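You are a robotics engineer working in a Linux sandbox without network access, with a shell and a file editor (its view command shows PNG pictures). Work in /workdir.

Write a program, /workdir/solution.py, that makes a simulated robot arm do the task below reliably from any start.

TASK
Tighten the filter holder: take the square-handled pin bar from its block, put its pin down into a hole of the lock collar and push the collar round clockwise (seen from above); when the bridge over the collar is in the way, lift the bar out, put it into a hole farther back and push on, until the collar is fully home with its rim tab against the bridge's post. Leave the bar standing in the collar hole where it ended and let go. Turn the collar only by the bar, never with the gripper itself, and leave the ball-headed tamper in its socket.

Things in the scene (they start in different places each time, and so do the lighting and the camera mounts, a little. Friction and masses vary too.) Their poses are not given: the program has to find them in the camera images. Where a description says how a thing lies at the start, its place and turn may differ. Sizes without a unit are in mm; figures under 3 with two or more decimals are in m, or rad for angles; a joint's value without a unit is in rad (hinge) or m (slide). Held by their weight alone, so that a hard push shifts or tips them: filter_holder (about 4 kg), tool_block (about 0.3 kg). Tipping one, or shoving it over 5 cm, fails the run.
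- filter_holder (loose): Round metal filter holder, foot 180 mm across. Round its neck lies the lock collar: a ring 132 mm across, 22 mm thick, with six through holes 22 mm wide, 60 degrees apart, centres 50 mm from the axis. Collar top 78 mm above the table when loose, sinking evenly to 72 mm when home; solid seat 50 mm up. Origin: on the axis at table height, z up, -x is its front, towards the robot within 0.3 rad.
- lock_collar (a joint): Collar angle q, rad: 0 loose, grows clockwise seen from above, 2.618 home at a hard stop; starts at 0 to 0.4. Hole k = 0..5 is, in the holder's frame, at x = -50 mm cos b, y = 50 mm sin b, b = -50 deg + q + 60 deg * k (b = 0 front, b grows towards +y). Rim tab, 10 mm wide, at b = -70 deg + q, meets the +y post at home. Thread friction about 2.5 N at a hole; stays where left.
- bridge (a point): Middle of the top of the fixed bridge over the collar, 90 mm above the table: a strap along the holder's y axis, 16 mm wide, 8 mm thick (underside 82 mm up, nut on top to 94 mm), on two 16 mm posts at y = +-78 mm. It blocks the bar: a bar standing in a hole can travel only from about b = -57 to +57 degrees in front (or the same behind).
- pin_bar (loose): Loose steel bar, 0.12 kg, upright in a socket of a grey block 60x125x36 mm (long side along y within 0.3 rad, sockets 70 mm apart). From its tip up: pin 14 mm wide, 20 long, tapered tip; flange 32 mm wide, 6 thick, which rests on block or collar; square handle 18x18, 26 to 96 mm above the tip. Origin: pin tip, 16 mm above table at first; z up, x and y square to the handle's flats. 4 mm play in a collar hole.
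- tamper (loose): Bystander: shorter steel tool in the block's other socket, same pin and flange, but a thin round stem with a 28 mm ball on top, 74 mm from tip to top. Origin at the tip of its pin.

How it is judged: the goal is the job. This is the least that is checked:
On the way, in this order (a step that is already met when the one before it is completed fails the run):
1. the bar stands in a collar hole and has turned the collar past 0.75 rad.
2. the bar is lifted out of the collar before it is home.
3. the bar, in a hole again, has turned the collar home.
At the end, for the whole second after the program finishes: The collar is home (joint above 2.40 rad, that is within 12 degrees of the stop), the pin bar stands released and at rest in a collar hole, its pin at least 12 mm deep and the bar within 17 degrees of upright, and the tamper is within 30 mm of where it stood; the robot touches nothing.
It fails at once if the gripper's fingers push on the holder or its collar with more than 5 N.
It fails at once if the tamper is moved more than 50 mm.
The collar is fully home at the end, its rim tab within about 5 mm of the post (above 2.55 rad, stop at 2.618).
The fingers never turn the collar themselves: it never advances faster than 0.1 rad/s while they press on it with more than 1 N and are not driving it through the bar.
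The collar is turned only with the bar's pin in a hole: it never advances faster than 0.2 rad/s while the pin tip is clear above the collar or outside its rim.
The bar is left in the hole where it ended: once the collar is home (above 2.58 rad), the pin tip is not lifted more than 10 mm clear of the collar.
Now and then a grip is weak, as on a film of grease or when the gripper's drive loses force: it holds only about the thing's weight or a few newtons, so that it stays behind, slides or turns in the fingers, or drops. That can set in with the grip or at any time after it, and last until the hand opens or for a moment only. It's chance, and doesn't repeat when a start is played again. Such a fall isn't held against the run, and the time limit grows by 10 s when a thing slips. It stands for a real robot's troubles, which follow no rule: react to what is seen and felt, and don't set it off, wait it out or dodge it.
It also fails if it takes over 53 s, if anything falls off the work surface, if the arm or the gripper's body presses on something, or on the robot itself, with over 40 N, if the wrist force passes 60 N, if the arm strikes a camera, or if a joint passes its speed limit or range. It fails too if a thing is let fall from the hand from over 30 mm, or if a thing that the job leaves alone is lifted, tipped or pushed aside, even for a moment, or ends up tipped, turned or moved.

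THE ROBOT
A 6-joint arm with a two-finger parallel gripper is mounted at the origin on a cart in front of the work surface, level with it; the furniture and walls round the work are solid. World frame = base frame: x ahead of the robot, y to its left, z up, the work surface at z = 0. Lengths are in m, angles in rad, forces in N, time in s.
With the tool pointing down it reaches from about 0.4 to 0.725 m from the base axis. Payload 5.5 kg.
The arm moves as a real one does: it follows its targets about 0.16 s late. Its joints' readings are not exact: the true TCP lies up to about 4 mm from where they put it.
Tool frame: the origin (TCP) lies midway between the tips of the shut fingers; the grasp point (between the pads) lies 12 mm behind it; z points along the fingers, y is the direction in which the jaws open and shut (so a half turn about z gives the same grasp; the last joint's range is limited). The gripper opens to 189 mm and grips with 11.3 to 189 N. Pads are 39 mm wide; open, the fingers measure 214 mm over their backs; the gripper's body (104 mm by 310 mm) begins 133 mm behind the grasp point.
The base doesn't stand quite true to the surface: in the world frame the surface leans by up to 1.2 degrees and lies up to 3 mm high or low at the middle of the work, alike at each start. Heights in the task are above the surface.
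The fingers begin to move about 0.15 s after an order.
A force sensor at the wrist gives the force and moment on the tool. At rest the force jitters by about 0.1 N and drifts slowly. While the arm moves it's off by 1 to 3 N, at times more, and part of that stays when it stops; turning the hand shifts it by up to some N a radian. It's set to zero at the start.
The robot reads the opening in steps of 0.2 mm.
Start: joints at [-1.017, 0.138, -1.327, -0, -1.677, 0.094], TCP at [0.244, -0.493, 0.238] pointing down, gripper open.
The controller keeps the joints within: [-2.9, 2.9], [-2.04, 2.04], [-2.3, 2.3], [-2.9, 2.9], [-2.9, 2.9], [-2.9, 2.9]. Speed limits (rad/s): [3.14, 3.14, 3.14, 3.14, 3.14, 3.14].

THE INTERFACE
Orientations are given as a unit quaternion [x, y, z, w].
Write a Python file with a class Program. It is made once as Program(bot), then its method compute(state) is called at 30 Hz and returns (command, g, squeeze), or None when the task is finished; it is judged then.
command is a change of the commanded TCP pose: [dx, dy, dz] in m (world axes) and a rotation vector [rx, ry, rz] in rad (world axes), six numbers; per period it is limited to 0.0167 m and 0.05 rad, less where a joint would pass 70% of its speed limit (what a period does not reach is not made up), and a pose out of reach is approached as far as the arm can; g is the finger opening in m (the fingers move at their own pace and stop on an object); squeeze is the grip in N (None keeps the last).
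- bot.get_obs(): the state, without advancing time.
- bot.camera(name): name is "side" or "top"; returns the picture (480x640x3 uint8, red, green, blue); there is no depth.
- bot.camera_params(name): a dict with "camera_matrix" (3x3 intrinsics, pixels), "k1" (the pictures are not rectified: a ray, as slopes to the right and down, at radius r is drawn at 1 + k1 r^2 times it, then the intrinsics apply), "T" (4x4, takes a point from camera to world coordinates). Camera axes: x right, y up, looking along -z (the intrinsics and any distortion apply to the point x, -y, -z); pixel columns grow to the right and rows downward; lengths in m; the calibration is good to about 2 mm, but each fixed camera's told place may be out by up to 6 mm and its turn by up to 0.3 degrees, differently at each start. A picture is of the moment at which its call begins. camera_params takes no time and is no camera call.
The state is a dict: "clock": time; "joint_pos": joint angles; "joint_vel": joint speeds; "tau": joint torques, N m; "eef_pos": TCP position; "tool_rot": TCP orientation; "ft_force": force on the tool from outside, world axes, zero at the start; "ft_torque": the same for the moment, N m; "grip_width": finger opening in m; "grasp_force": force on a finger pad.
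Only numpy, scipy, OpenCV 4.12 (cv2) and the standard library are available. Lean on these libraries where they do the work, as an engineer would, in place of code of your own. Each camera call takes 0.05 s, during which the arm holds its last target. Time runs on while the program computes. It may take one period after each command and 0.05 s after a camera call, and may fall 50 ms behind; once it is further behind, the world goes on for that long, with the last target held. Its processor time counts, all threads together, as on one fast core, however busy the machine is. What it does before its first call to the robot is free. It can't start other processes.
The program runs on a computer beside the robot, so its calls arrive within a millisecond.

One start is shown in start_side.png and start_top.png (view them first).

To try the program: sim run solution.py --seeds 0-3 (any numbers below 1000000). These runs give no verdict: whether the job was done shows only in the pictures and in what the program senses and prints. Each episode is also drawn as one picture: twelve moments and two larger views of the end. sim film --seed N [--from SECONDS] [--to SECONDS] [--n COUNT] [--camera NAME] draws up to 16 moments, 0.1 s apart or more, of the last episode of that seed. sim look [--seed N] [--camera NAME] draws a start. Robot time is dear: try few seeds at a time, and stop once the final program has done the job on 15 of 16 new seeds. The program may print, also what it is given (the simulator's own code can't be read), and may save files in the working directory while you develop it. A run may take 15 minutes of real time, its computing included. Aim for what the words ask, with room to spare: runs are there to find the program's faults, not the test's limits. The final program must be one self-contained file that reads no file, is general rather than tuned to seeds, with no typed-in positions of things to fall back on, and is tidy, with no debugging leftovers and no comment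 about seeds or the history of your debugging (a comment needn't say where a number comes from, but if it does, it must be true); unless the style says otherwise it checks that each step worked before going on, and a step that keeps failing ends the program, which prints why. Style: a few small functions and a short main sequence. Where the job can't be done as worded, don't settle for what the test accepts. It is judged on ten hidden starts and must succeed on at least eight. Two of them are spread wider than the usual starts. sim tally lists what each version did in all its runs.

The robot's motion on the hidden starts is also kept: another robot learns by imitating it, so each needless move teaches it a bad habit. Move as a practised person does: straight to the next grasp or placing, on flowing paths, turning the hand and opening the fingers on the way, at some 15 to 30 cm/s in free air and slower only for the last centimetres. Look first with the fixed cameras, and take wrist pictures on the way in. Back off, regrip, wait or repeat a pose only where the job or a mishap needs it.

View /workdir/start_side.png

View /workdir/start_top.png

```bash
cd /workdir; ls -la; sim --help; python3 -c "import cv2,scipy,numpy;print(cv2.__version__,scipy.__version__,numpy.__version__)"; nproc
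```

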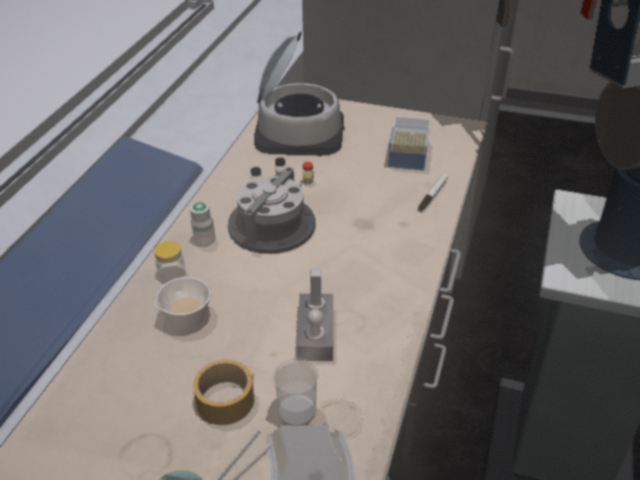

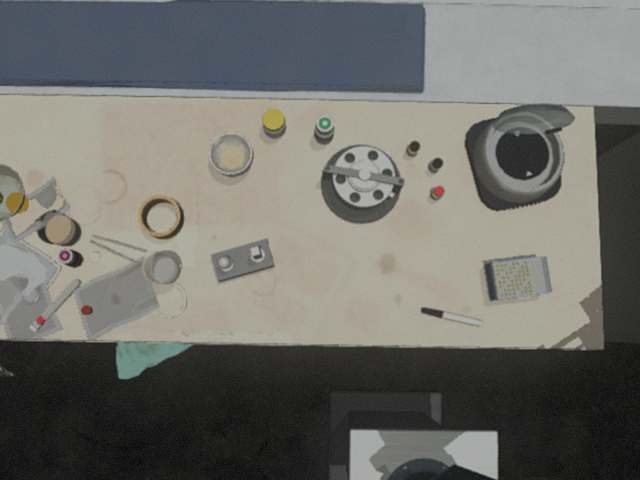

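```text
total 884
drwxr-xr-x  3 agent agent   4096 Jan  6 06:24 .
drwxr-xr-x 23 root  root    4096 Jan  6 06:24 ..
drwxr-xr-x  2 agent agent   4096 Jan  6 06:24 pics
-rw-r--r--  1 agent agent 393430 Jan  1  1970 start_side.png
-rw-r--r--  1 agent agent 495537 Jan  1  1970 start_top.png
usage: sim [-h] {run,look,film,tally} ...

positional arguments:
  {run,look,film,tally}

options:
  -h, --help            show this help message and exit
4.12.0 1.16.1 2.3.5
4
```

```bash
cd /workdir; for c in run look film tally; do sim $c --help; done; ls pics; sim tally
```

```bash
cd /workdir; python3 -c "
import cv2
a=cv2.imread('start_top.png');b=cv2.imread('start_side.png')
import numpy as np
f=lambda im,x,y:cv2.resize(im[y-60:y+60,x-60:x+60],None,fx=5,fy=5,interpolation=cv2.INTER_CUBIC)
cv2.imwrite('z.png',np.vstack([np.hstack([f(a,362,180),f(a,243,260)]),np.hstack([f(b,272,210),f(b,315,315)])]))"
```

View /workdir/z.png

```text
usage: sim run [-h] [--seeds SEEDS] [--film] program

positional arguments:
  program

options:
  -h, --help     show this help message and exit
  --seeds SEEDS
  --film
usage: sim look [-h] [--seed SEED] [--camera CAMERA]

options:
  -h, --help       show this help message and exit
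  --seed SEED
  --camera CAMERA
usage: sim film [-h] [--seed SEED] [--from START] [--to STOP] [--n N]
                [--camera CAMERA]

options:
  -h, --help       show this help message and exit
  --seed SEED
  --from START
  --to STOP
  --n N
  --camera CAMERA
usage: sim tally [-h] [program]

positional arguments:
  program

options:
  -h, --help  show this help message and exit
no runs yet
```

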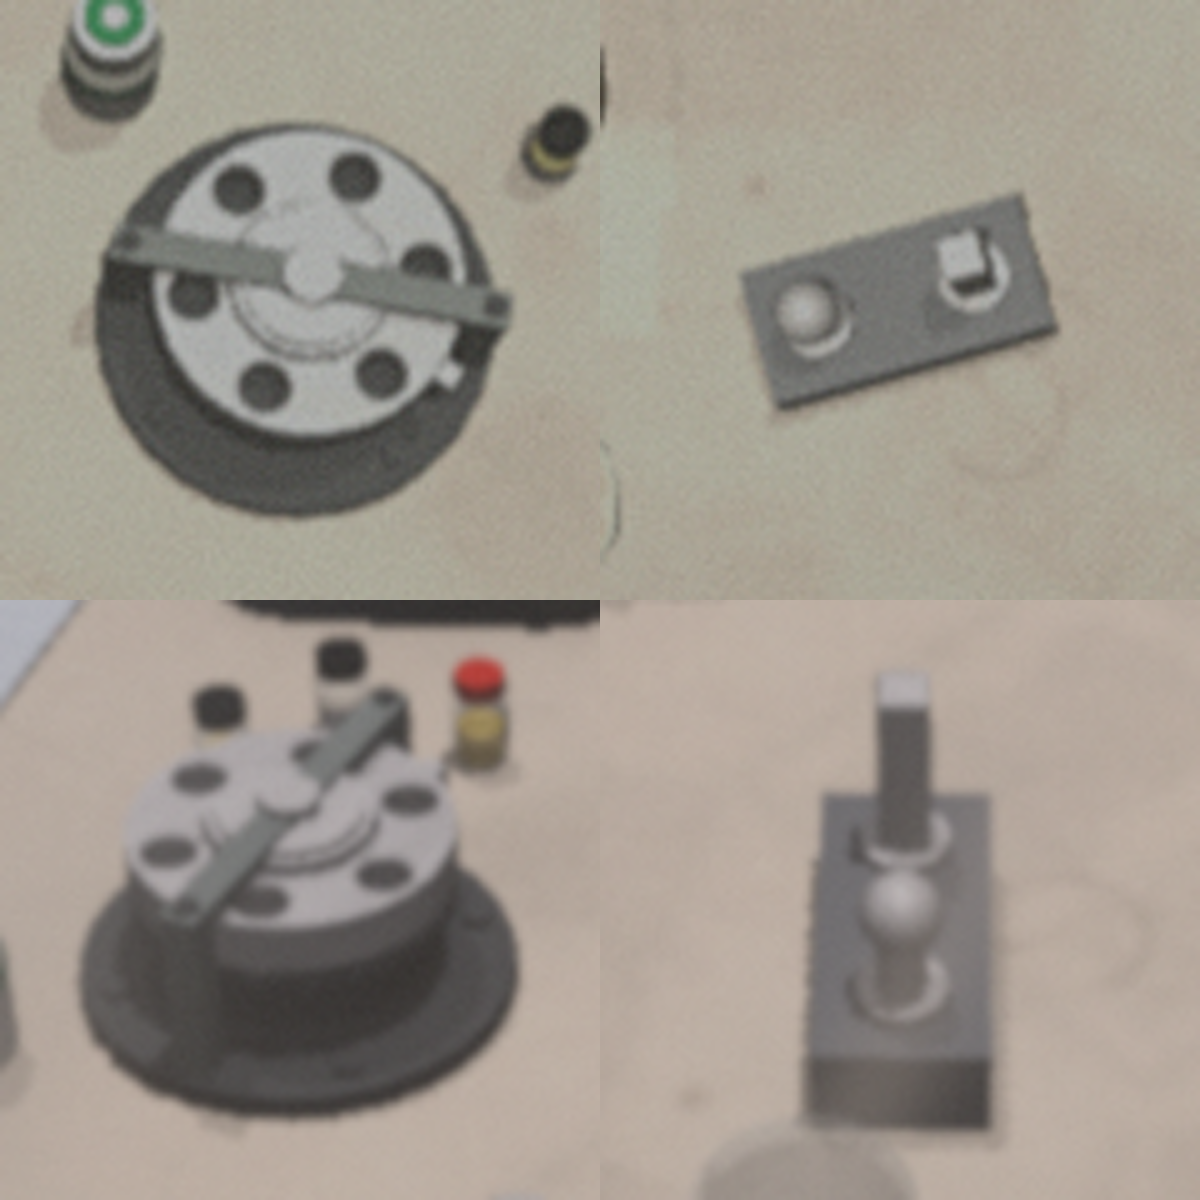

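```bash
cd /workdir; mkdir -p data; cat > capture.py <<'E'
import numpy as np, pickle, time, os
class Program:
    def __init__(s,bot):
        s.bot=bot
    def compute(s,st):
        d={n:(s.bot.camera(n),s.bot.camera_params(n)) for n in('top','side')}
        d['st']=st
        name='data/cap_%d.pkl'%(time.time()*1000)
        pickle.dump(d,open(name,'wb'))
        np.set_printoptions(precision=4,suppress=True)
        print(name,d['top'][1],d['side'][1],st)
        return None
E
time sim run capture.py --seeds 0-3; ls data pics; sim look --seed 5
```

```text
seed 0: ran (1.4 s)
  peaks (forces smoothed over 0.04 s; joint_speed as a share of its limit): {'wrist_N': 0.05, 'joint_speed': 0.0}
  printed:
    data/cap_1799216688133.pkl {'camera_matrix': array([[630.0365,   0.    , 312.3611],
           [  0.    , 630.0365, 246.9164],
           [  0.    ,   0.    ,   1.    ]]), 'k1': -0.030575253660424306, 'T': array([[ 0.0027,  0.9897, -0.1432,  0.3649],
           [-0.9999,  0.0005, -0.0153,  0.2612],
           [-0.0151,  0.1433,  0.9896,  1.3817],
           [ 0.    ,  0.    ,  0.    ,  1.    ]])} {'camera_matrix': array([[731.9654,   0.    , 317.5267],
           [  0.    , 731.9654, 247.3481],
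           [  0.    ,   0.    ,   1.    ]]), 'k1': 0.08514798629028449, 'T': array([[-0.9512,  0.1812, -0.2497,  0.201 ],
           [-0.3077, -0.6154,  0.7257,  1.2175],
           [-0.0222,  0.7671,  0.6411,  0.9315],
           [ 0.    ,  0.    ,  0.    ,  1.    ]])} {'clock': 0.0, 'joint_pos': array([-1.0174,  0.138 , -1.3278,  0.0001, -1.6767,  0.0936]), 'joint_vel': array([ 0.0009, -0.0006, -0.0023, -0.0008, -0.0015, -0.0001]), 'tau': array([ -0.8621, -69.4166,  44.3239,  -3.5307,   0.1288,   0.0037]), 'eef_pos': array([ 0.244 , -0.4927,  0.238 ]), 'tool_rot': array([ 0.8496, -0.5274, -0.0004, -0.0003]), 'ft_force': array([0., 0., 0.]), 'ft_torque': array([-0.    , -0.0004,  0.0003]), 'grasp_force': 0.0, 'grip_width': 0.18853}
seed 1: ran (1.4 s)
  peaks (forces smoothed over 0.04 s; joint_speed as a share of its limit): {'wrist_N': 0.05, 'joint_speed': 0.0}
  printed:
    data/cap_1799216688249.pkl {'camera_matrix': array([[630.0365,   0.    , 312.3611],
           [  0.    , 630.0365, 246.9164],
           [  0.    ,   0.    ,   1.    ]]), 'k1': -0.030575253660424306, 'T': array([[-0.0192,  0.9927, -0.1188,  0.3647],
           [-0.9997, -0.0206, -0.0104,  0.2506],
           [-0.0128,  0.1186,  0.9929,  1.377 ],
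           [ 0.    ,  0.    ,  0.    ,  1.    ]])} {'camera_matrix': array([[731.9654,   0.    , 317.5267],
           [  0.    , 731.9654, 247.3481],
           [  0.    ,   0.    ,   1.    ]]), 'k1': 0.08514798629028449, 'T': array([[-0.9568,  0.1774, -0.2302,  0.2185],
           [-0.2902, -0.629 ,  0.7212,  1.2221],
           [-0.0169,  0.7569,  0.6533,  0.9549],
           [ 0.    ,  0.    ,  0.    ,  1.    ]])} {'clock': 0.0, 'joint_pos': array([-1.0174,  0.138 , -1.3278,  0.0001, -1.6767,  0.0936]), 'joint_vel': array([-0.0005,  0.0004, -0.002 , -0.    ,  0.0025,  0.0017]), 'tau': array([ -0.8601, -69.4285,  44.3284,  -3.5294,   0.1389,   0.0085]), 'eef_pos': array([ 0.244 , -0.4927,  0.238 ]), 'tool_rot': array([ 0.8496, -0.5274, -0.0004, -0.0003]), 'ft_force': array([0., 0., 0.]), 'ft_torque': array([0.0048, 0.0032, 0.0018]), 'grasp_force': 0.0, 'grip_width': 0.18853}
seed 2: ran (1.4 s)
  peaks (forces smoothed over 0.04 s; joint_speed as a share of its limit): {'wrist_N': 0.05, 'joint_speed': 0.0}
  printed:
    data/cap_1799216688109.pkl {'camera_matrix': array([[630.0365,   0.    , 312.3611],
           [  0.    , 630.0365, 246.9164],
           [  0.    ,   0.    ,   1.    ]]), 'k1': -0.030575253660424306, 'T': array([[-0.0291,  0.9898, -0.1394,  0.3508],
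           [-0.9993, -0.0322, -0.0198,  0.2426],
           [-0.0241,  0.1388,  0.99  ,  1.4057],
           [ 0.    ,  0.    ,  0.    ,  1.    ]])} {'camera_matrix': array([[731.9654,   0.    , 317.5267],
           [  0.    , 731.9654, 247.3481],
           [  0.    ,   0.    ,   1.    ]]), 'k1': 0.08514798629028449, 'T': array([[-0.9502,  0.1799, -0.2544,  0.2236],
           [-0.31  , -0.6298,  0.7122,  1.2171],
           [-0.0321,  0.7556,  0.6542,  0.9499],
           [ 0.    ,  0.    ,  0.    ,  1.    ]])} {'clock': 0.0, 'joint_pos': array([-1.0174,  0.138 , -1.3278,  0.0001, -1.6767,  0.0936]), 'joint_vel': array([-0.0008, -0.0009,  0.0011,  0.0008,  0.0014, -0.0016]), 'tau': array([ -0.8621, -69.4366,  44.3235,  -3.5309,   0.1297,  -0.0066]), 'eef_pos': array([ 0.244 , -0.4927,  0.238 ]), 'tool_rot': array([ 0.8496, -0.5274, -0.0004, -0.0003]), 'ft_force': array([0., 0., 0.]), 'ft_torque': array([-0.0001,  0.0007,  0.0005]), 'grasp_force': 0.0, 'grip_width': 0.18853}
seed 3: ran (1.4 s)
  peaks (forces smoothed over 0.04 s; joint_speed as a share of its limit): {'wrist_N': 0.05, 'joint_speed': 0.0}
  printed:
    data/cap_1799216688117.pkl {'camera_matrix': array([[630.0365,   0.    , 312.3611],
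           [  0.    , 630.0365, 246.9164],
           [  0.    ,   0.    ,   1.    ]]), 'k1': -0.030575253660424306, 'T': array([[-0.0124,  0.9919, -0.1262,  0.366 ],
           [-0.9997, -0.0149, -0.0196,  0.2422],
           [-0.0214,  0.1259,  0.9918,  1.4007],
           [ 0.    ,  0.    ,  0.    ,  1.    ]])} {'camera_matrix': array([[731.9654,   0.    , 317.5267],
           [  0.    , 731.9654, 247.3481],
           [  0.    ,   0.    ,   1.    ]]), 'k1': 0.08514798629028449, 'T': array([[-0.9356,  0.2386, -0.2601,  0.2006],
           [-0.3528, -0.6114,  0.7083,  1.2147],
           [ 0.01  ,  0.7545,  0.6562,  0.9464],
           [ 0.    ,  0.    ,  0.    ,  1.    ]])} {'clock': 0.0, 'joint_pos': array([-1.0174,  0.138 , -1.3278,  0.0001, -1.6767,  0.0936]), 'joint_vel': array([-0.0011,  0.0011,  0.    ,  0.0012, -0.0002, -0.0011]), 'tau': array([ -0.8697, -69.4501,  44.3215,  -3.5207,   0.134 ,  -0.0013]), 'eef_pos': array([ 0.244 , -0.4927,  0.238 ]), 'tool_rot': array([ 0.8496, -0.5274, -0.0004, -0.0003]), 'ft_force': array([0., 0., 0.]), 'ft_torque': array([-0.0038,  0.0006,  0.0029]), 'grasp_force': 0.0, 'grip_width': 0.18853}
4 run
data:
cap_1799216688109.pkl
cap_1799216688117.pkl
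cap_1799216688133.pkl
cap_1799216688249.pkl

pics:
picture: /workdir/pics/look_1.png

real	0m8.582s
user	0m0.033s
sys	0m0.007s
```

```bash
cd /workdir; cd data; mv *133.pkl s0.pkl; mv *249.pkl s1.pkl; mv *109.pkl s2.pkl; mv *117.pkl s3.pkl; cd ..; python3 -c "
import cv2,pickle,numpy as np
r=[]
for i in range(4):
    d=pickle.load(open(f'data/s{i}.pkl','rb'));r.append(np.hstack([d['top'][0],d['side'][0]])[...,::-1])
cv2.imwrite('z.png',np.vstack(r))
print(cv2.imread('pics/look_1.png').shape)"
```

View /workdir/z.png

View /workdir/pics/look_1.png

```text
(480, 640, 3)
```

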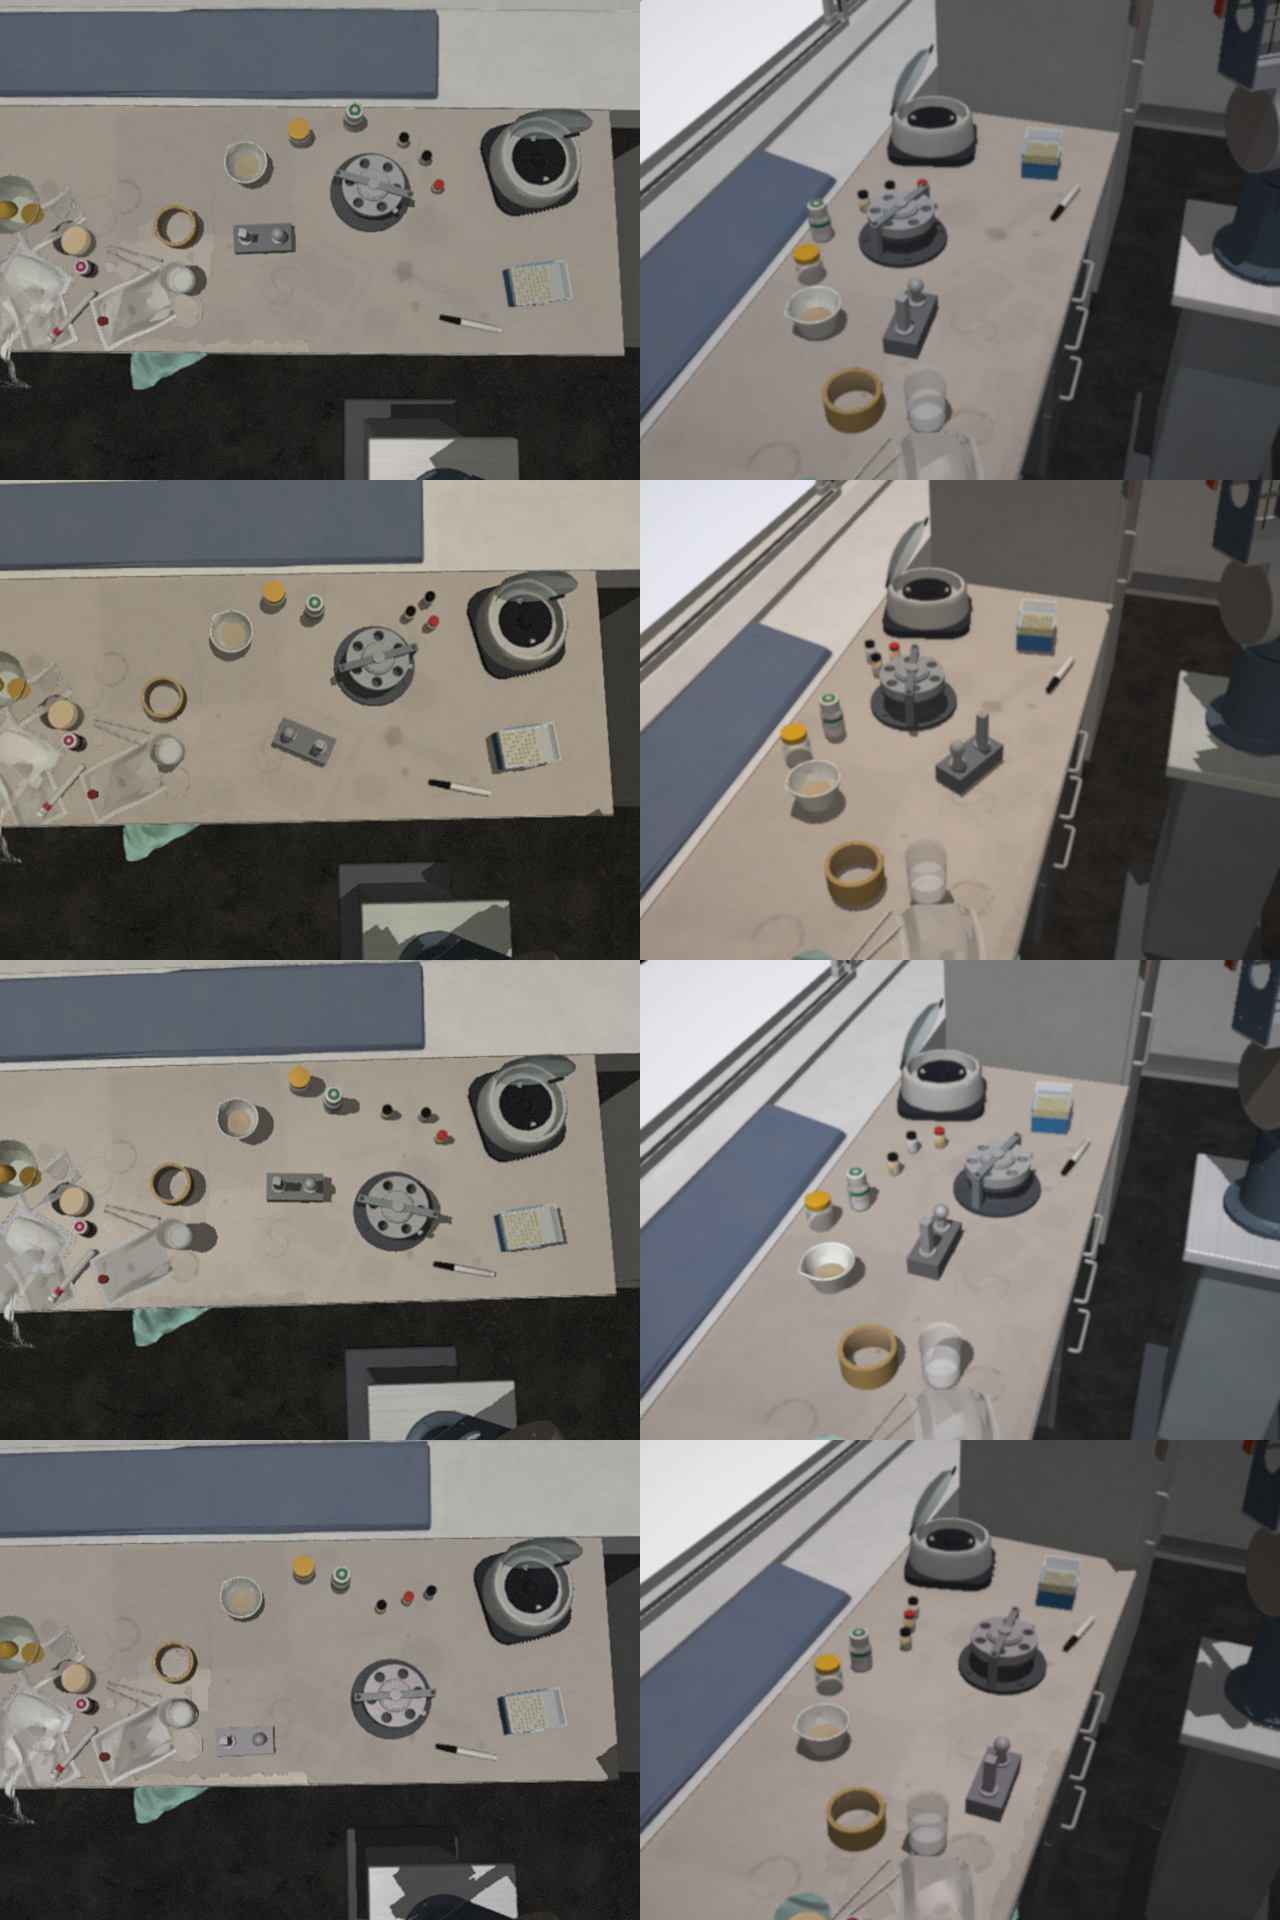

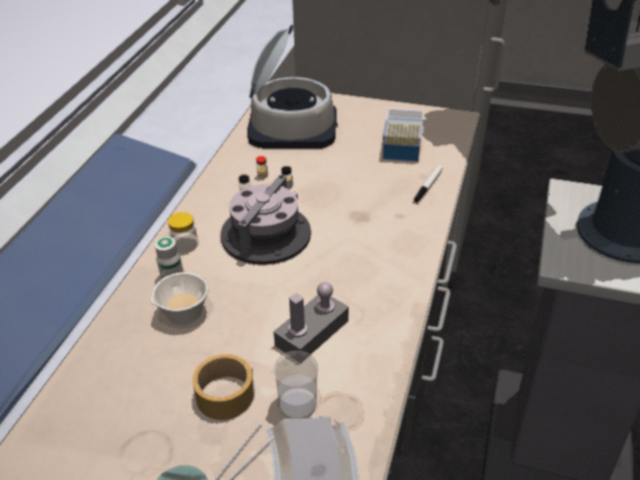

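```bash
cd /workdir; python3 -c "
import cv2,pickle,numpy as np
P=[[(373,188),(263,238),(262,222),(270,315)],[(377,180),(303,262),(272,205),(328,275)],[(397,248),(297,227),(357,213),(295,282)],[(393,256),(244,300),(363,212),(354,335)]]
r=[]
for i in range(4):
    d=pickle.load(open(f'data/s{i}.pkl','rb'))
    r.append(np.hstack([cv2.resize(d[c][0][y-50:y+50,x-50:x+50,::-1],None,fx=4,fy=4,interpolation=cv2.INTER_CUBIC) for c,(x,y) in zip(['top','top','side','side'],P[i])]))
cv2.imwrite('z.png',np.vstack(r))"
```

View /workdir/z.png

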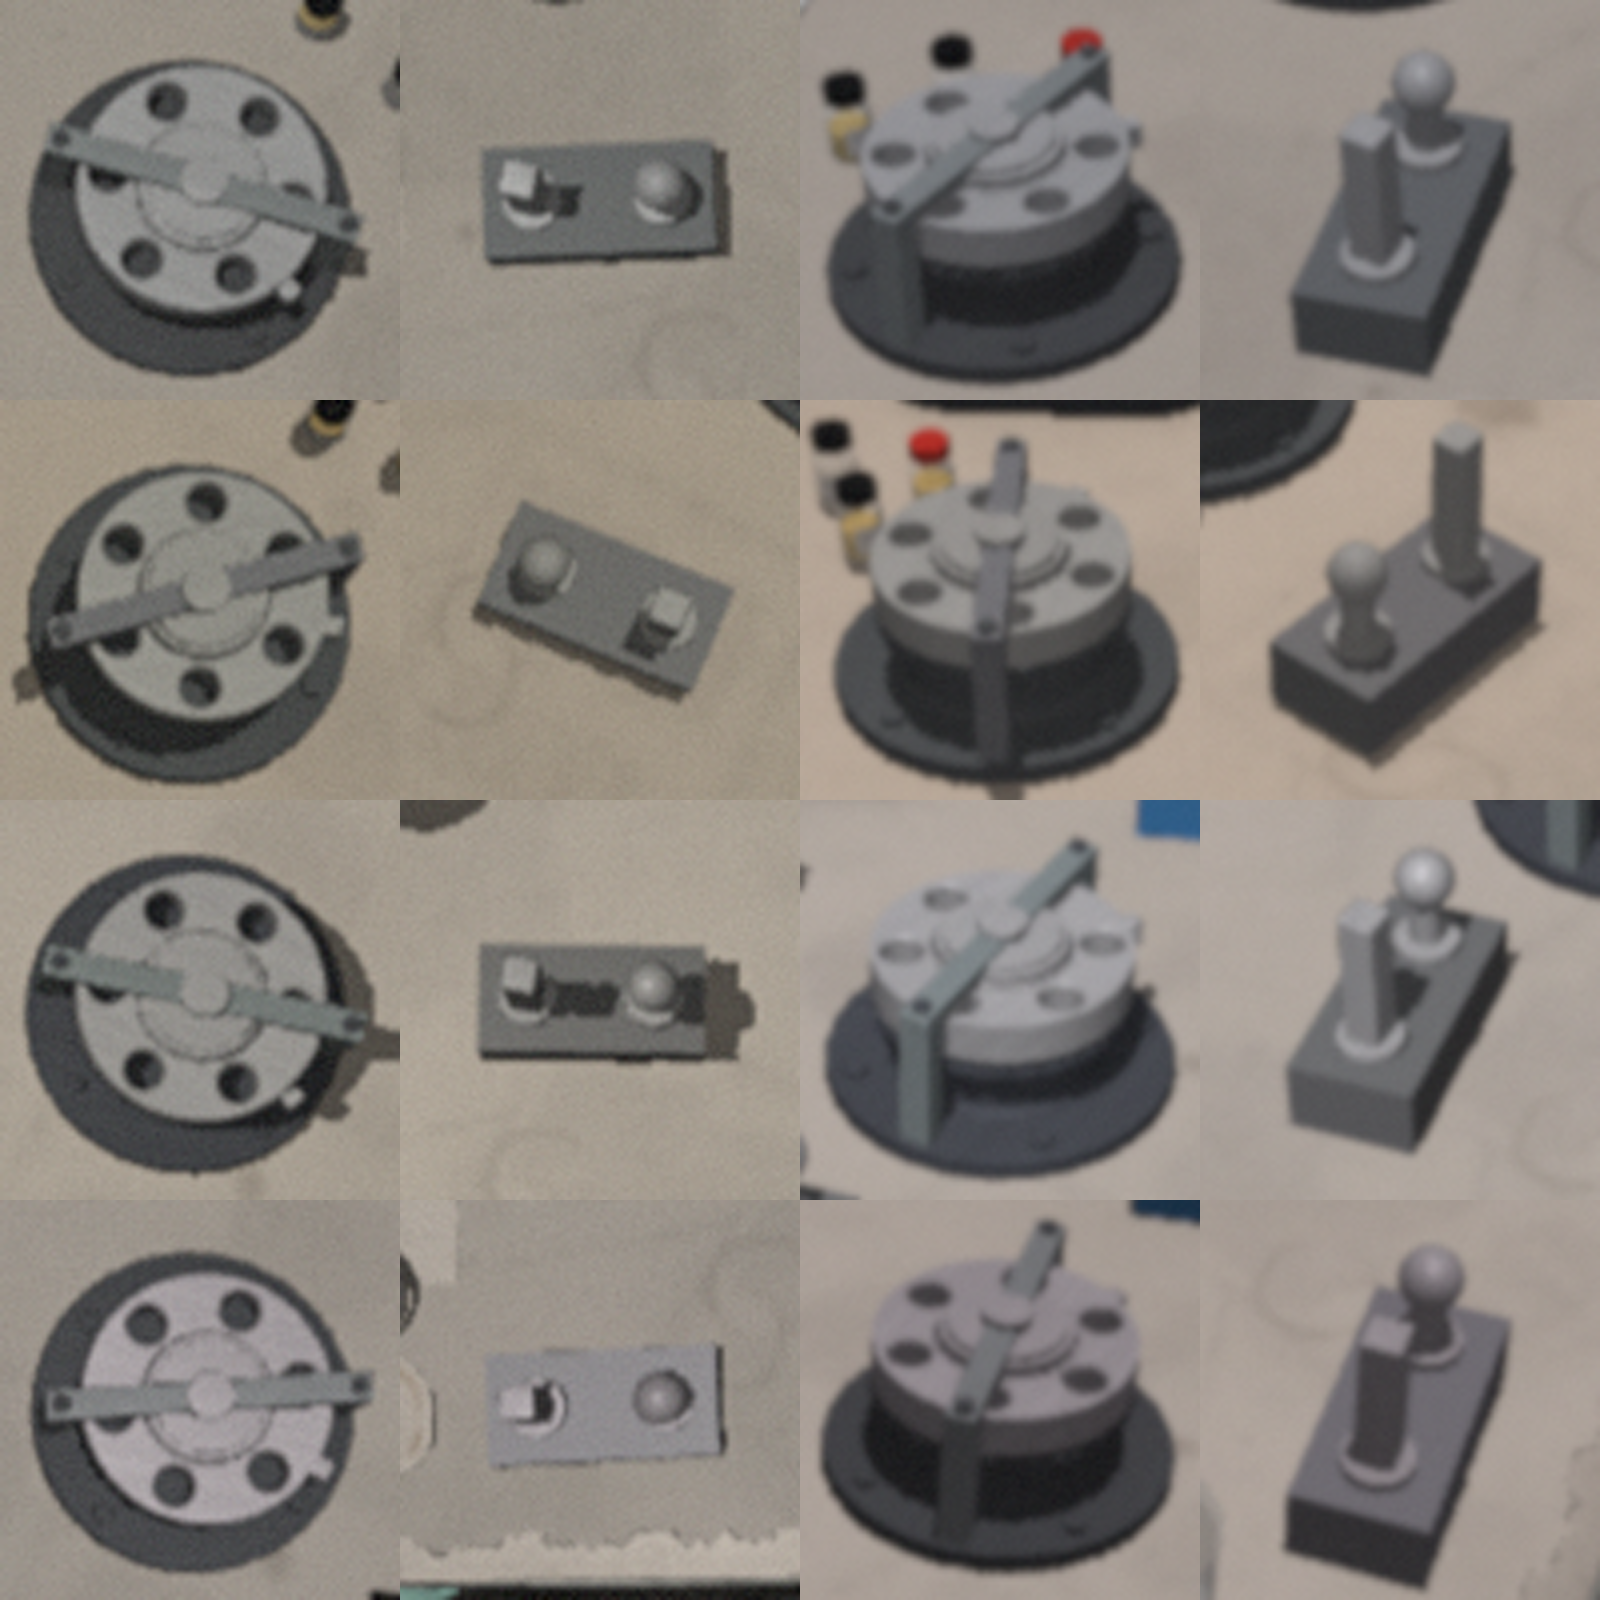

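```bash
cd /workdir; cat > vis.py <<'E'
import cv2
import numpy as np
from scipy.optimize import least_squares
from scipy.spatial.transform import Rotation as Rot
cv2.setNumThreads(1)
MM = 1e-3
UP = np.array([0.0, 0.0, 1.0])

def pose(xyz, rotvec=(0, 0, 0)):
    T = np.eye(4)
    T[:3, :3] = cv2.Rodrigues(np.array(rotvec, float))[0]
    T[:3, 3] = xyz
    return T
def apply(T, p):
    return p @ T[:3, :3].T + T[:3, 3]
def solid(kind, x, y, z0, z1, wx, wy=None):
    return kind, np.array([x, y, (z0 + z1) / 2]) * MM, np.array([wx, wy or wx, z1 - z0]) * MM / 2
def hole_xy(b, r=0.05):
    return np.array([-r * np.cos(b), r * np.sin(b), 0])

HOLDER = [solid("rod", 0, 0, 0, 10, 180), solid("box", 0, 0, 82, 90, 16, 172), solid("rod", 0, 0, 90, 94, 24),
          solid("box", 0, 78, 10, 82, 16), solid("box", 0, -78, 10, 82, 16)]
COLLAR = [solid("rod", 0, 0, -22, 0, 132)] + [solid("ring", *hole_xy(k * np.pi / 3, 50)[:2], 0, 0, 22) for k in range(6)]
BLOCK = [solid("box", 0, 0, 0, 36, 60, 125)]
BAR = [solid("rod", 0, 0, 0, 20, 14), solid("rod", 0, 0, 20, 26, 32), solid("box", 0, 0, 26, 96, 18)]
TAMPER = [solid("rod", 0, 0, 20, 26, 32), solid("rod", 0, 0, 26, 50, 14), solid("ball", 0, 0, 46, 74, 28)]
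STEP = 3 * MM

def line(a, b):
    n = max(2, int(np.linalg.norm(b - a) / STEP))
    return a + np.outer((np.arange(n) + 1) / (n + 1), b - a), np.tile((b - a) / np.linalg.norm(b - a), (n, 1))
def circle(c, r, u=(1, 0, 0), v=(0, 1, 0)):
    a = np.linspace(0, 2 * np.pi, int(2 * np.pi * r / STEP), endpoint=False)[:, None]
    return c + r * (np.cos(a) * u + np.sin(a) * v), np.cos(a) * v - np.sin(a) * u
def edges(kind, c, h, eye):
    if kind == "box":
        return [line(c + h * np.roll([-1, s, t], k), c + h * np.roll([1, s, t], k))
                for k in range(3) for s in (-1, 1) for t in (-1, 1)]
    if kind == "ring":
        return [circle(c, h[0])]
    u = np.cross(eye - c, UP); u /= np.linalg.norm(u)
    if kind == "ball":
        v = np.cross(eye - c, u)
        return [circle(c, h[0], u, v / np.linalg.norm(v))]
    return [e for s in (-1, 1) for e in (circle(c + s * h[2] * UP, h[0]), line(c + s * h[0] * u - h[2] * UP, c + s * h[0] * u + h[2] * UP))]
def hidden(points, eye, T, solids):
    inv = np.linalg.inv(T)
    p, e = apply(inv, points), apply(inv, eye)
    out = np.zeros(len(p), bool)
    for kind, c, h in solids:
        if kind == "ring": continue
        h = h - 0.3 * MM
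        o, d = (p - c) / h, (e - p) / h + 1e-12
        n = {"box": 0, "rod": 2, "ball": 3}[kind]
        lo, hi = np.zeros(len(p)), np.ones(len(p))
        for k in range(n, 3):
            a, b = (-1 - o[:, k]) / d[:, k], (1 - o[:, k]) / d[:, k]
            lo, hi = np.maximum(lo, np.minimum(a, b)), np.minimum(hi, np.maximum(a, b))
        if n:
            o, d = o[:, :n], d[:, :n]
            dd, od = (d * d).sum(1), (o * d).sum(1)
            root = np.sqrt(np.maximum(od * od - dd * ((o * o).sum(1) - 1), 0))
            lo, hi = np.maximum(lo, (-od - root) / dd), np.minimum(hi, (-od + root) / dd)
        out |= lo < hi
    return out

class View:
    def __init__(self, image, params):
        self.K, self.k1, self.T = params["camera_matrix"], params["k1"], params["T"]
        self.eye = self.T[:3, 3]
        self.raw=image
        lab = cv2.cvtColor(cv2.GaussianBlur(image, (0, 0), 0.6), cv2.COLOR_RGB2YCrCb).astype(np.float32)
        self.image = lab * np.float32([1, 2, 2])
    def project(self, points, T=None):
        T = self.T if T is None else T
        c = (points - T[:3, 3]) @ T[:3, :3]
        s = c[..., :2] / c[..., 2:] * (-1, 1)
        s = s * (1 + self.k1 * (s * s).sum(-1, keepdims=True))
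        return s * np.diag(self.K)[:2] + self.K[:2, 2]
    def sample(self, px):
        return cv2.remap(self.image, px.astype(np.float32), None, cv2.INTER_CUBIC, borderMode=cv2.BORDER_REPLICATE)
    def outline(self, bodies, others=()):
        """visible edge points"""
        P, D, I = [], [], []
        for i, (T, solids) in enumerate(bodies):
            eye = apply(np.linalg.inv(T), self.eye)
            p, d = map(np.vstack, zip(*[e for s in solids for e in edges(*s, eye)]))
            P.append(apply(T, p)); D.append(d @ T[:3, :3].T); I.append(np.full(len(p), i))
        P, D, I = np.vstack(P), np.vstack(D), np.concatenate(I)
        keep = ~np.any([hidden(P, self.eye, *b) for b in [*bodies, *others]], axis=0)
        P, D, I = P[keep], D[keep], I[keep]
        t = self.project(P + D * MM) - self.project(P)
        n = t[:, ::-1] * (1, -1) / np.linalg.norm(t, axis=1, keepdims=True)
        return P, n, I
    def contrast(self, px, n, offsets):
        at = px[:, None] + offsets[None, :, None] * n[:, None]
        g = np.linalg.norm(self.sample(at + 0.7*n[:, None]) - self.sample(at - 0.7*n[:, None]), axis=-1)
        return g
E
cat > coarse.py <<'E'
from vis import *
import pickle,time,sys
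CELL=2.5*MM
X0,X1,Y0,Y1=0.28,0.88,-0.4,0.6
def plan(view,z):
    g=np.stack(np.meshgrid(np.arange(X0,X1,CELL),np.arange(Y0,Y1,CELL),[z],indexing='ij'),-1)[:,:,0]
    return view.sample(view.project(g))
def orient(img):
    gx,gy=cv2.Sobel(img,-1,0,1)/8,cv2.Sobel(img,-1,1,0)/8
    a,b=(gx*gx-gy*gy).sum(-1),2*(gx*gy).sum(-1)
    m=np.hypot(a,b)+9
    return cv2.GaussianBlur(np.dstack([a/m,b/m]),(0,0),0.8)
def search(view,z,curves,angles,n):
    f=orient(plan(view,z))
    P,D=map(np.vstack,zip(*curves))
    R=int(np.linalg.norm(P[:,:2],axis=1).max()/CELL)+2
    S=[]
    for a in angles:
        T=pose((0,0,0),a*UP);p=apply(T,P);d=apply(T,D)
        k=np.zeros((2*R+1,2*R+1,2),np.float32)
        ij=np.rint(p[:,:2]/CELL).astype(int)+R
        np.add.at(k,(ij[:,0],ij[:,1]),np.c_[d[:,1]**2-d[:,0]**2,-2*d[:,0]*d[:,1]]/len(p))
        S.append(cv2.matchTemplate(f,k,cv2.TM_CCORR))
    S=np.array(S);out=[]
    for _ in range(n):
        a,i,j=np.unravel_index(S.argmax(),S.shape)
        out.append((S[a,i,j],X0+(i+R)*CELL,Y0+(j+R)*CELL,angles[a]))
        S[:,max(0,i-10):i+10,max(0,j-10):j+10]=-1
    return np.array(out)
def load(i):
    d=pickle.load(open(f'data/s{i}.pkl','rb'));return [View(*d[c]) for c in('top','side')]
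if __name__=='__main__':
  np.set_printoptions(precision=3,suppress=True)
  for i in range(4):
    V=load(i);t=time.time()
    print(search(V[0],.077,[circle(np.zeros(3),.066)]+[circle(hole_xy(k*np.pi/3),.011) for k in range(6)],np.arange(0,1.04,.13),3))
    c=[np.array([x*.03,y*.0625,0]) for x,y in((-1,-1),(-1,1),(1,1),(1,-1))]
    print(search(V[0],.036,[line(c[k-1],c[k]) for k in range(4)],np.arange(-.6,.61,.075),3),time.time()-t)
E
python3 coarse.py
```

```text
[[ 0.7    0.688  0.155  0.39 ]
 [ 0.36   0.725 -0.198  0.91 ]
 [ 0.349  0.75  -0.19   0.78 ]]
[[ 0.804  0.58   0.39   0.075]
 [ 0.52   0.363 -0.052 -0.075]
 [ 0.474  0.363 -0.08  -0.   ]] 0.24578022956848145
[[ 0.661  0.663  0.125  0.   ]
 [ 0.383  0.718 -0.188  0.91 ]
 [ 0.366  0.743 -0.18   0.78 ]]
[[ 0.797  0.498  0.282 -0.45 ]
 [ 0.52   0.358 -0.045 -0.075]
 [ 0.485  0.355 -0.073 -0.   ]] 0.23653101921081543
[[ 0.709  0.532  0.09   0.39 ]
 [ 0.377  0.755 -0.198  0.65 ]
 [ 0.362  0.728 -0.195  0.91 ]]
[[ 0.772  0.59   0.307 -0.   ]
 [ 0.51   0.473 -0.208  0.15 ]
 [ 0.505  0.365 -0.052 -0.075]] 0.23491692543029785
[[ 0.71   0.515  0.095  0.65 ]
 [ 0.37   0.723 -0.208  0.13 ]
 [ 0.367  0.75  -0.205  0.65 ]]
[[ 0.698  0.425  0.42  -0.   ]
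 [ 0.521  0.363  0.41  -0.   ]
 [ 0.514  0.36  -0.06  -0.075]] 0.2474994659423828
```

```bash
cd /workdir; cat > fine.py <<'E'
from coarse import *
def fit(views, build, x0, sigma, reaches=(5,3,2,1.5), others=()):
    """build(x)-> bodies"""
    x=np.array(x0,float);x0=x.copy();sigma=np.array(sigma,float)
    for reach in reaches:
        bodies=build(x);obs=[];score=[]
        for v in views:
            P,n,I=v.outline(bodies,others);px=v.project(P)
            off=np.linspace(-reach,reach,int(reach*6)+1)
            g=v.contrast(px,n,off)
            peak=np.zeros_like(g,bool);peak[:,1:-1]=(g[:,1:-1]>=g[:,:-2])&(g[:,1:-1]>g[:,2:])
            s=peak*g/(g+10)*np.exp(-.5*(off/reach*1.2)**2)
            j=np.clip(s.argmax(1),1,len(off)-2);r=np.arange(len(j))
            a,b,c=g[r,j-1],g[r,j],g[r,j+1]
            d=off[j]+(off[1]-off[0])*np.clip(.5*(a-c)/np.minimum(a-2*b+c,-1e-6),-1,1)
            w=(s[r,j]>0)*b*b/(b*b+64)
            inv=np.linalg.inv([T for T,_ in bodies])[I]
            L=np.einsum('nij,nj->ni',inv,np.c_[P,np.ones(len(P))])
            obs.append((v,L,I,n,(px*n).sum(1)+d,w));score.append(w*np.exp(-.5*(d/.7)**2))
        def res(u):
            Ts=np.array([T for T,_ in build(x0+u*sigma)])
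            return np.concatenate([w*((v.project(np.einsum('nij,nj->ni',Ts[I,:3],L))*n).sum(1)-t) for v,L,I,n,t,w in obs]+[u*.3])
        r=least_squares(res,(x-x0)/sigma,loss='cauchy',f_scale=reach/4,max_nfev=4)
        x=x0+r.x*sigma
    return x,np.concatenate(score).mean()
def holder(x):
    T=pose(x[:3],x[3]*UP)
    return [(T,HOLDER),(T@pose((0,0,.078-.006*x[4]/2.618),-(x[4]-np.radians(50))*UP),COLLAR)]
def tools(x,s):
    T=pose(x[:3],x[3]*UP)
    return [(T,BLOCK),(T@pose((0,s*.035,.016),(x[4]-x[3])*UP),BAR),(T@pose((0,-s*.035,.016)),TAMPER)]
def draw(v,bodies,c=None,h=50,k=4):
    P,n,I=v.outline(bodies);px=v.project(P)
    c=np.rint(px.mean(0)).astype(int) if c is None else c
    im=cv2.getRectSubPix(v.raw[...,::-1].copy(),(2*h+1,2*h+1),(float(c[0]),float(c[1])))
    im=cv2.resize(im,None,fx=k,fy=k,interpolation=cv2.INTER_CUBIC)
    im=cv2.convertScaleAbs(im,alpha=1.3)
    for p in ((px-c+h+.5)*k-.5): cv2.circle(im,tuple(np.rint(p).astype(int)),1,(0,0,255),-1)
    return im
def score(views,bodies):
    o=[]
    for v in views:
        P,n,I=v.outline(bodies);g=v.contrast(v.project(P),n,np.array([-.7,0,.7])).max(1);o.append((g/(g+10)).mean())
    return np.mean(o)
if __name__=='__main__':
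  np.set_printoptions(precision=4,suppress=True,linewidth=150);rows=[]
  for i in range(4):
    V=load(i);t=time.time()
    _,x,y,a=search(V[0],.077,[circle(np.zeros(3),.066)]+[circle(hole_xy(k*np.pi/3),.011) for k in range(6)],np.arange(0,1.04,.13),3)[0]
    yaw=max(np.arange(-.5,.51,.04),key=lambda w:score(V[:1],[(pose((x,y,0),w*UP),HOLDER[1:2])]))
    q=(yaw-a+np.radians(50)+.3)%(np.pi/3)-.3
    row=[]
    for v in V:
        h,s=fit([v],holder,[x,y,0,yaw,q],[.02,.02,1e-5,.1,.1],(8,5,3,2,1.5));print('H',h,s);row.append(draw(v,holder(h)))
    c=[np.array([x*.03,y*.0625,0]) for x,y in((-1,-1),(-1,1),(1,1),(1,-1))]
    _,x,y,a=search(V[0],.036,[line(c[k-1],c[k]) for k in range(4)],np.arange(-.6,.61,.075),3)[0]
    for v in V:
        r=[(*fit([v],lambda p:tools(p,s),[x,y,0,a,0],[.02,.02,1e-5,.1,.5],(8,5,3,2,1.5)),s) for s in(-1,1)]
        h,s,sd=max(r,key=lambda r:r[1]);print('B',h,[round(a[1],2) for a in r]);row.append(draw(v,tools(h,sd)))
    rows.append(np.hstack(row));print(time.time()-t)
  cv2.imwrite('z.png',np.vstack(rows))
E
OMP_NUM_THREADS=1 python3 fine.py
```

View /workdir/z.png

```text
H [ 0.6878  0.154   0.     -0.3068  0.2088] 0.69743893083443
H [ 0.6776  0.1675 -0.     -0.2584  0.3078] 0.44587597734156315
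B [ 0.5813  0.3913 -0.      0.0404 -0.5912] [np.float64(0.64), np.float64(0.66)]
B [ 0.5716  0.3995 -0.      0.0523 -0.0837] [np.float64(0.49), np.float64(0.6)]
0.6527059078216553
H [ 0.6629  0.1256 -0.      0.2704  0.1676] 0.6621819203788111
H [ 0.6651  0.1179 -0.      0.2555  0.1652] 0.5817890113983663
B [ 0.4975  0.2829 -0.     -0.4248 -0.3311] [np.float64(0.6), np.float64(0.56)]
B [ 0.4988  0.275  -0.     -0.4218 -0.0727] [np.float64(0.56), np.float64(0.46)]
0.6290040016174316
H [ 0.533   0.0897  0.     -0.2505  0.2713] 0.7221049504581624
H [ 0.5329  0.1066 -0.     -0.2454  0.2938] 0.45962455124705254
B [ 0.5917  0.3085 -0.     -0.0428  0.2476] [np.float64(0.68), np.float64(0.71)]
B [ 0.5918  0.3178 -0.     -0.0357 -0.1249] [np.float64(0.52), np.float64(0.63)]
0.6399188041687012
H [ 0.5149  0.0959 -0.      0.0474  0.256 ] 0.7380063155646152
H [ 0.515   0.0975 -0.      0.0431  0.2661] 0.5614009253232896
B [ 0.4252  0.4189  0.      0.0245 -0.2292] [np.float64(0.54), np.float64(0.59)]
B [ 0.4259  0.4187 -0.      0.0327  0.1478] [np.float64(0.57), np.float64(0.69)]
0.6049916744232178
```

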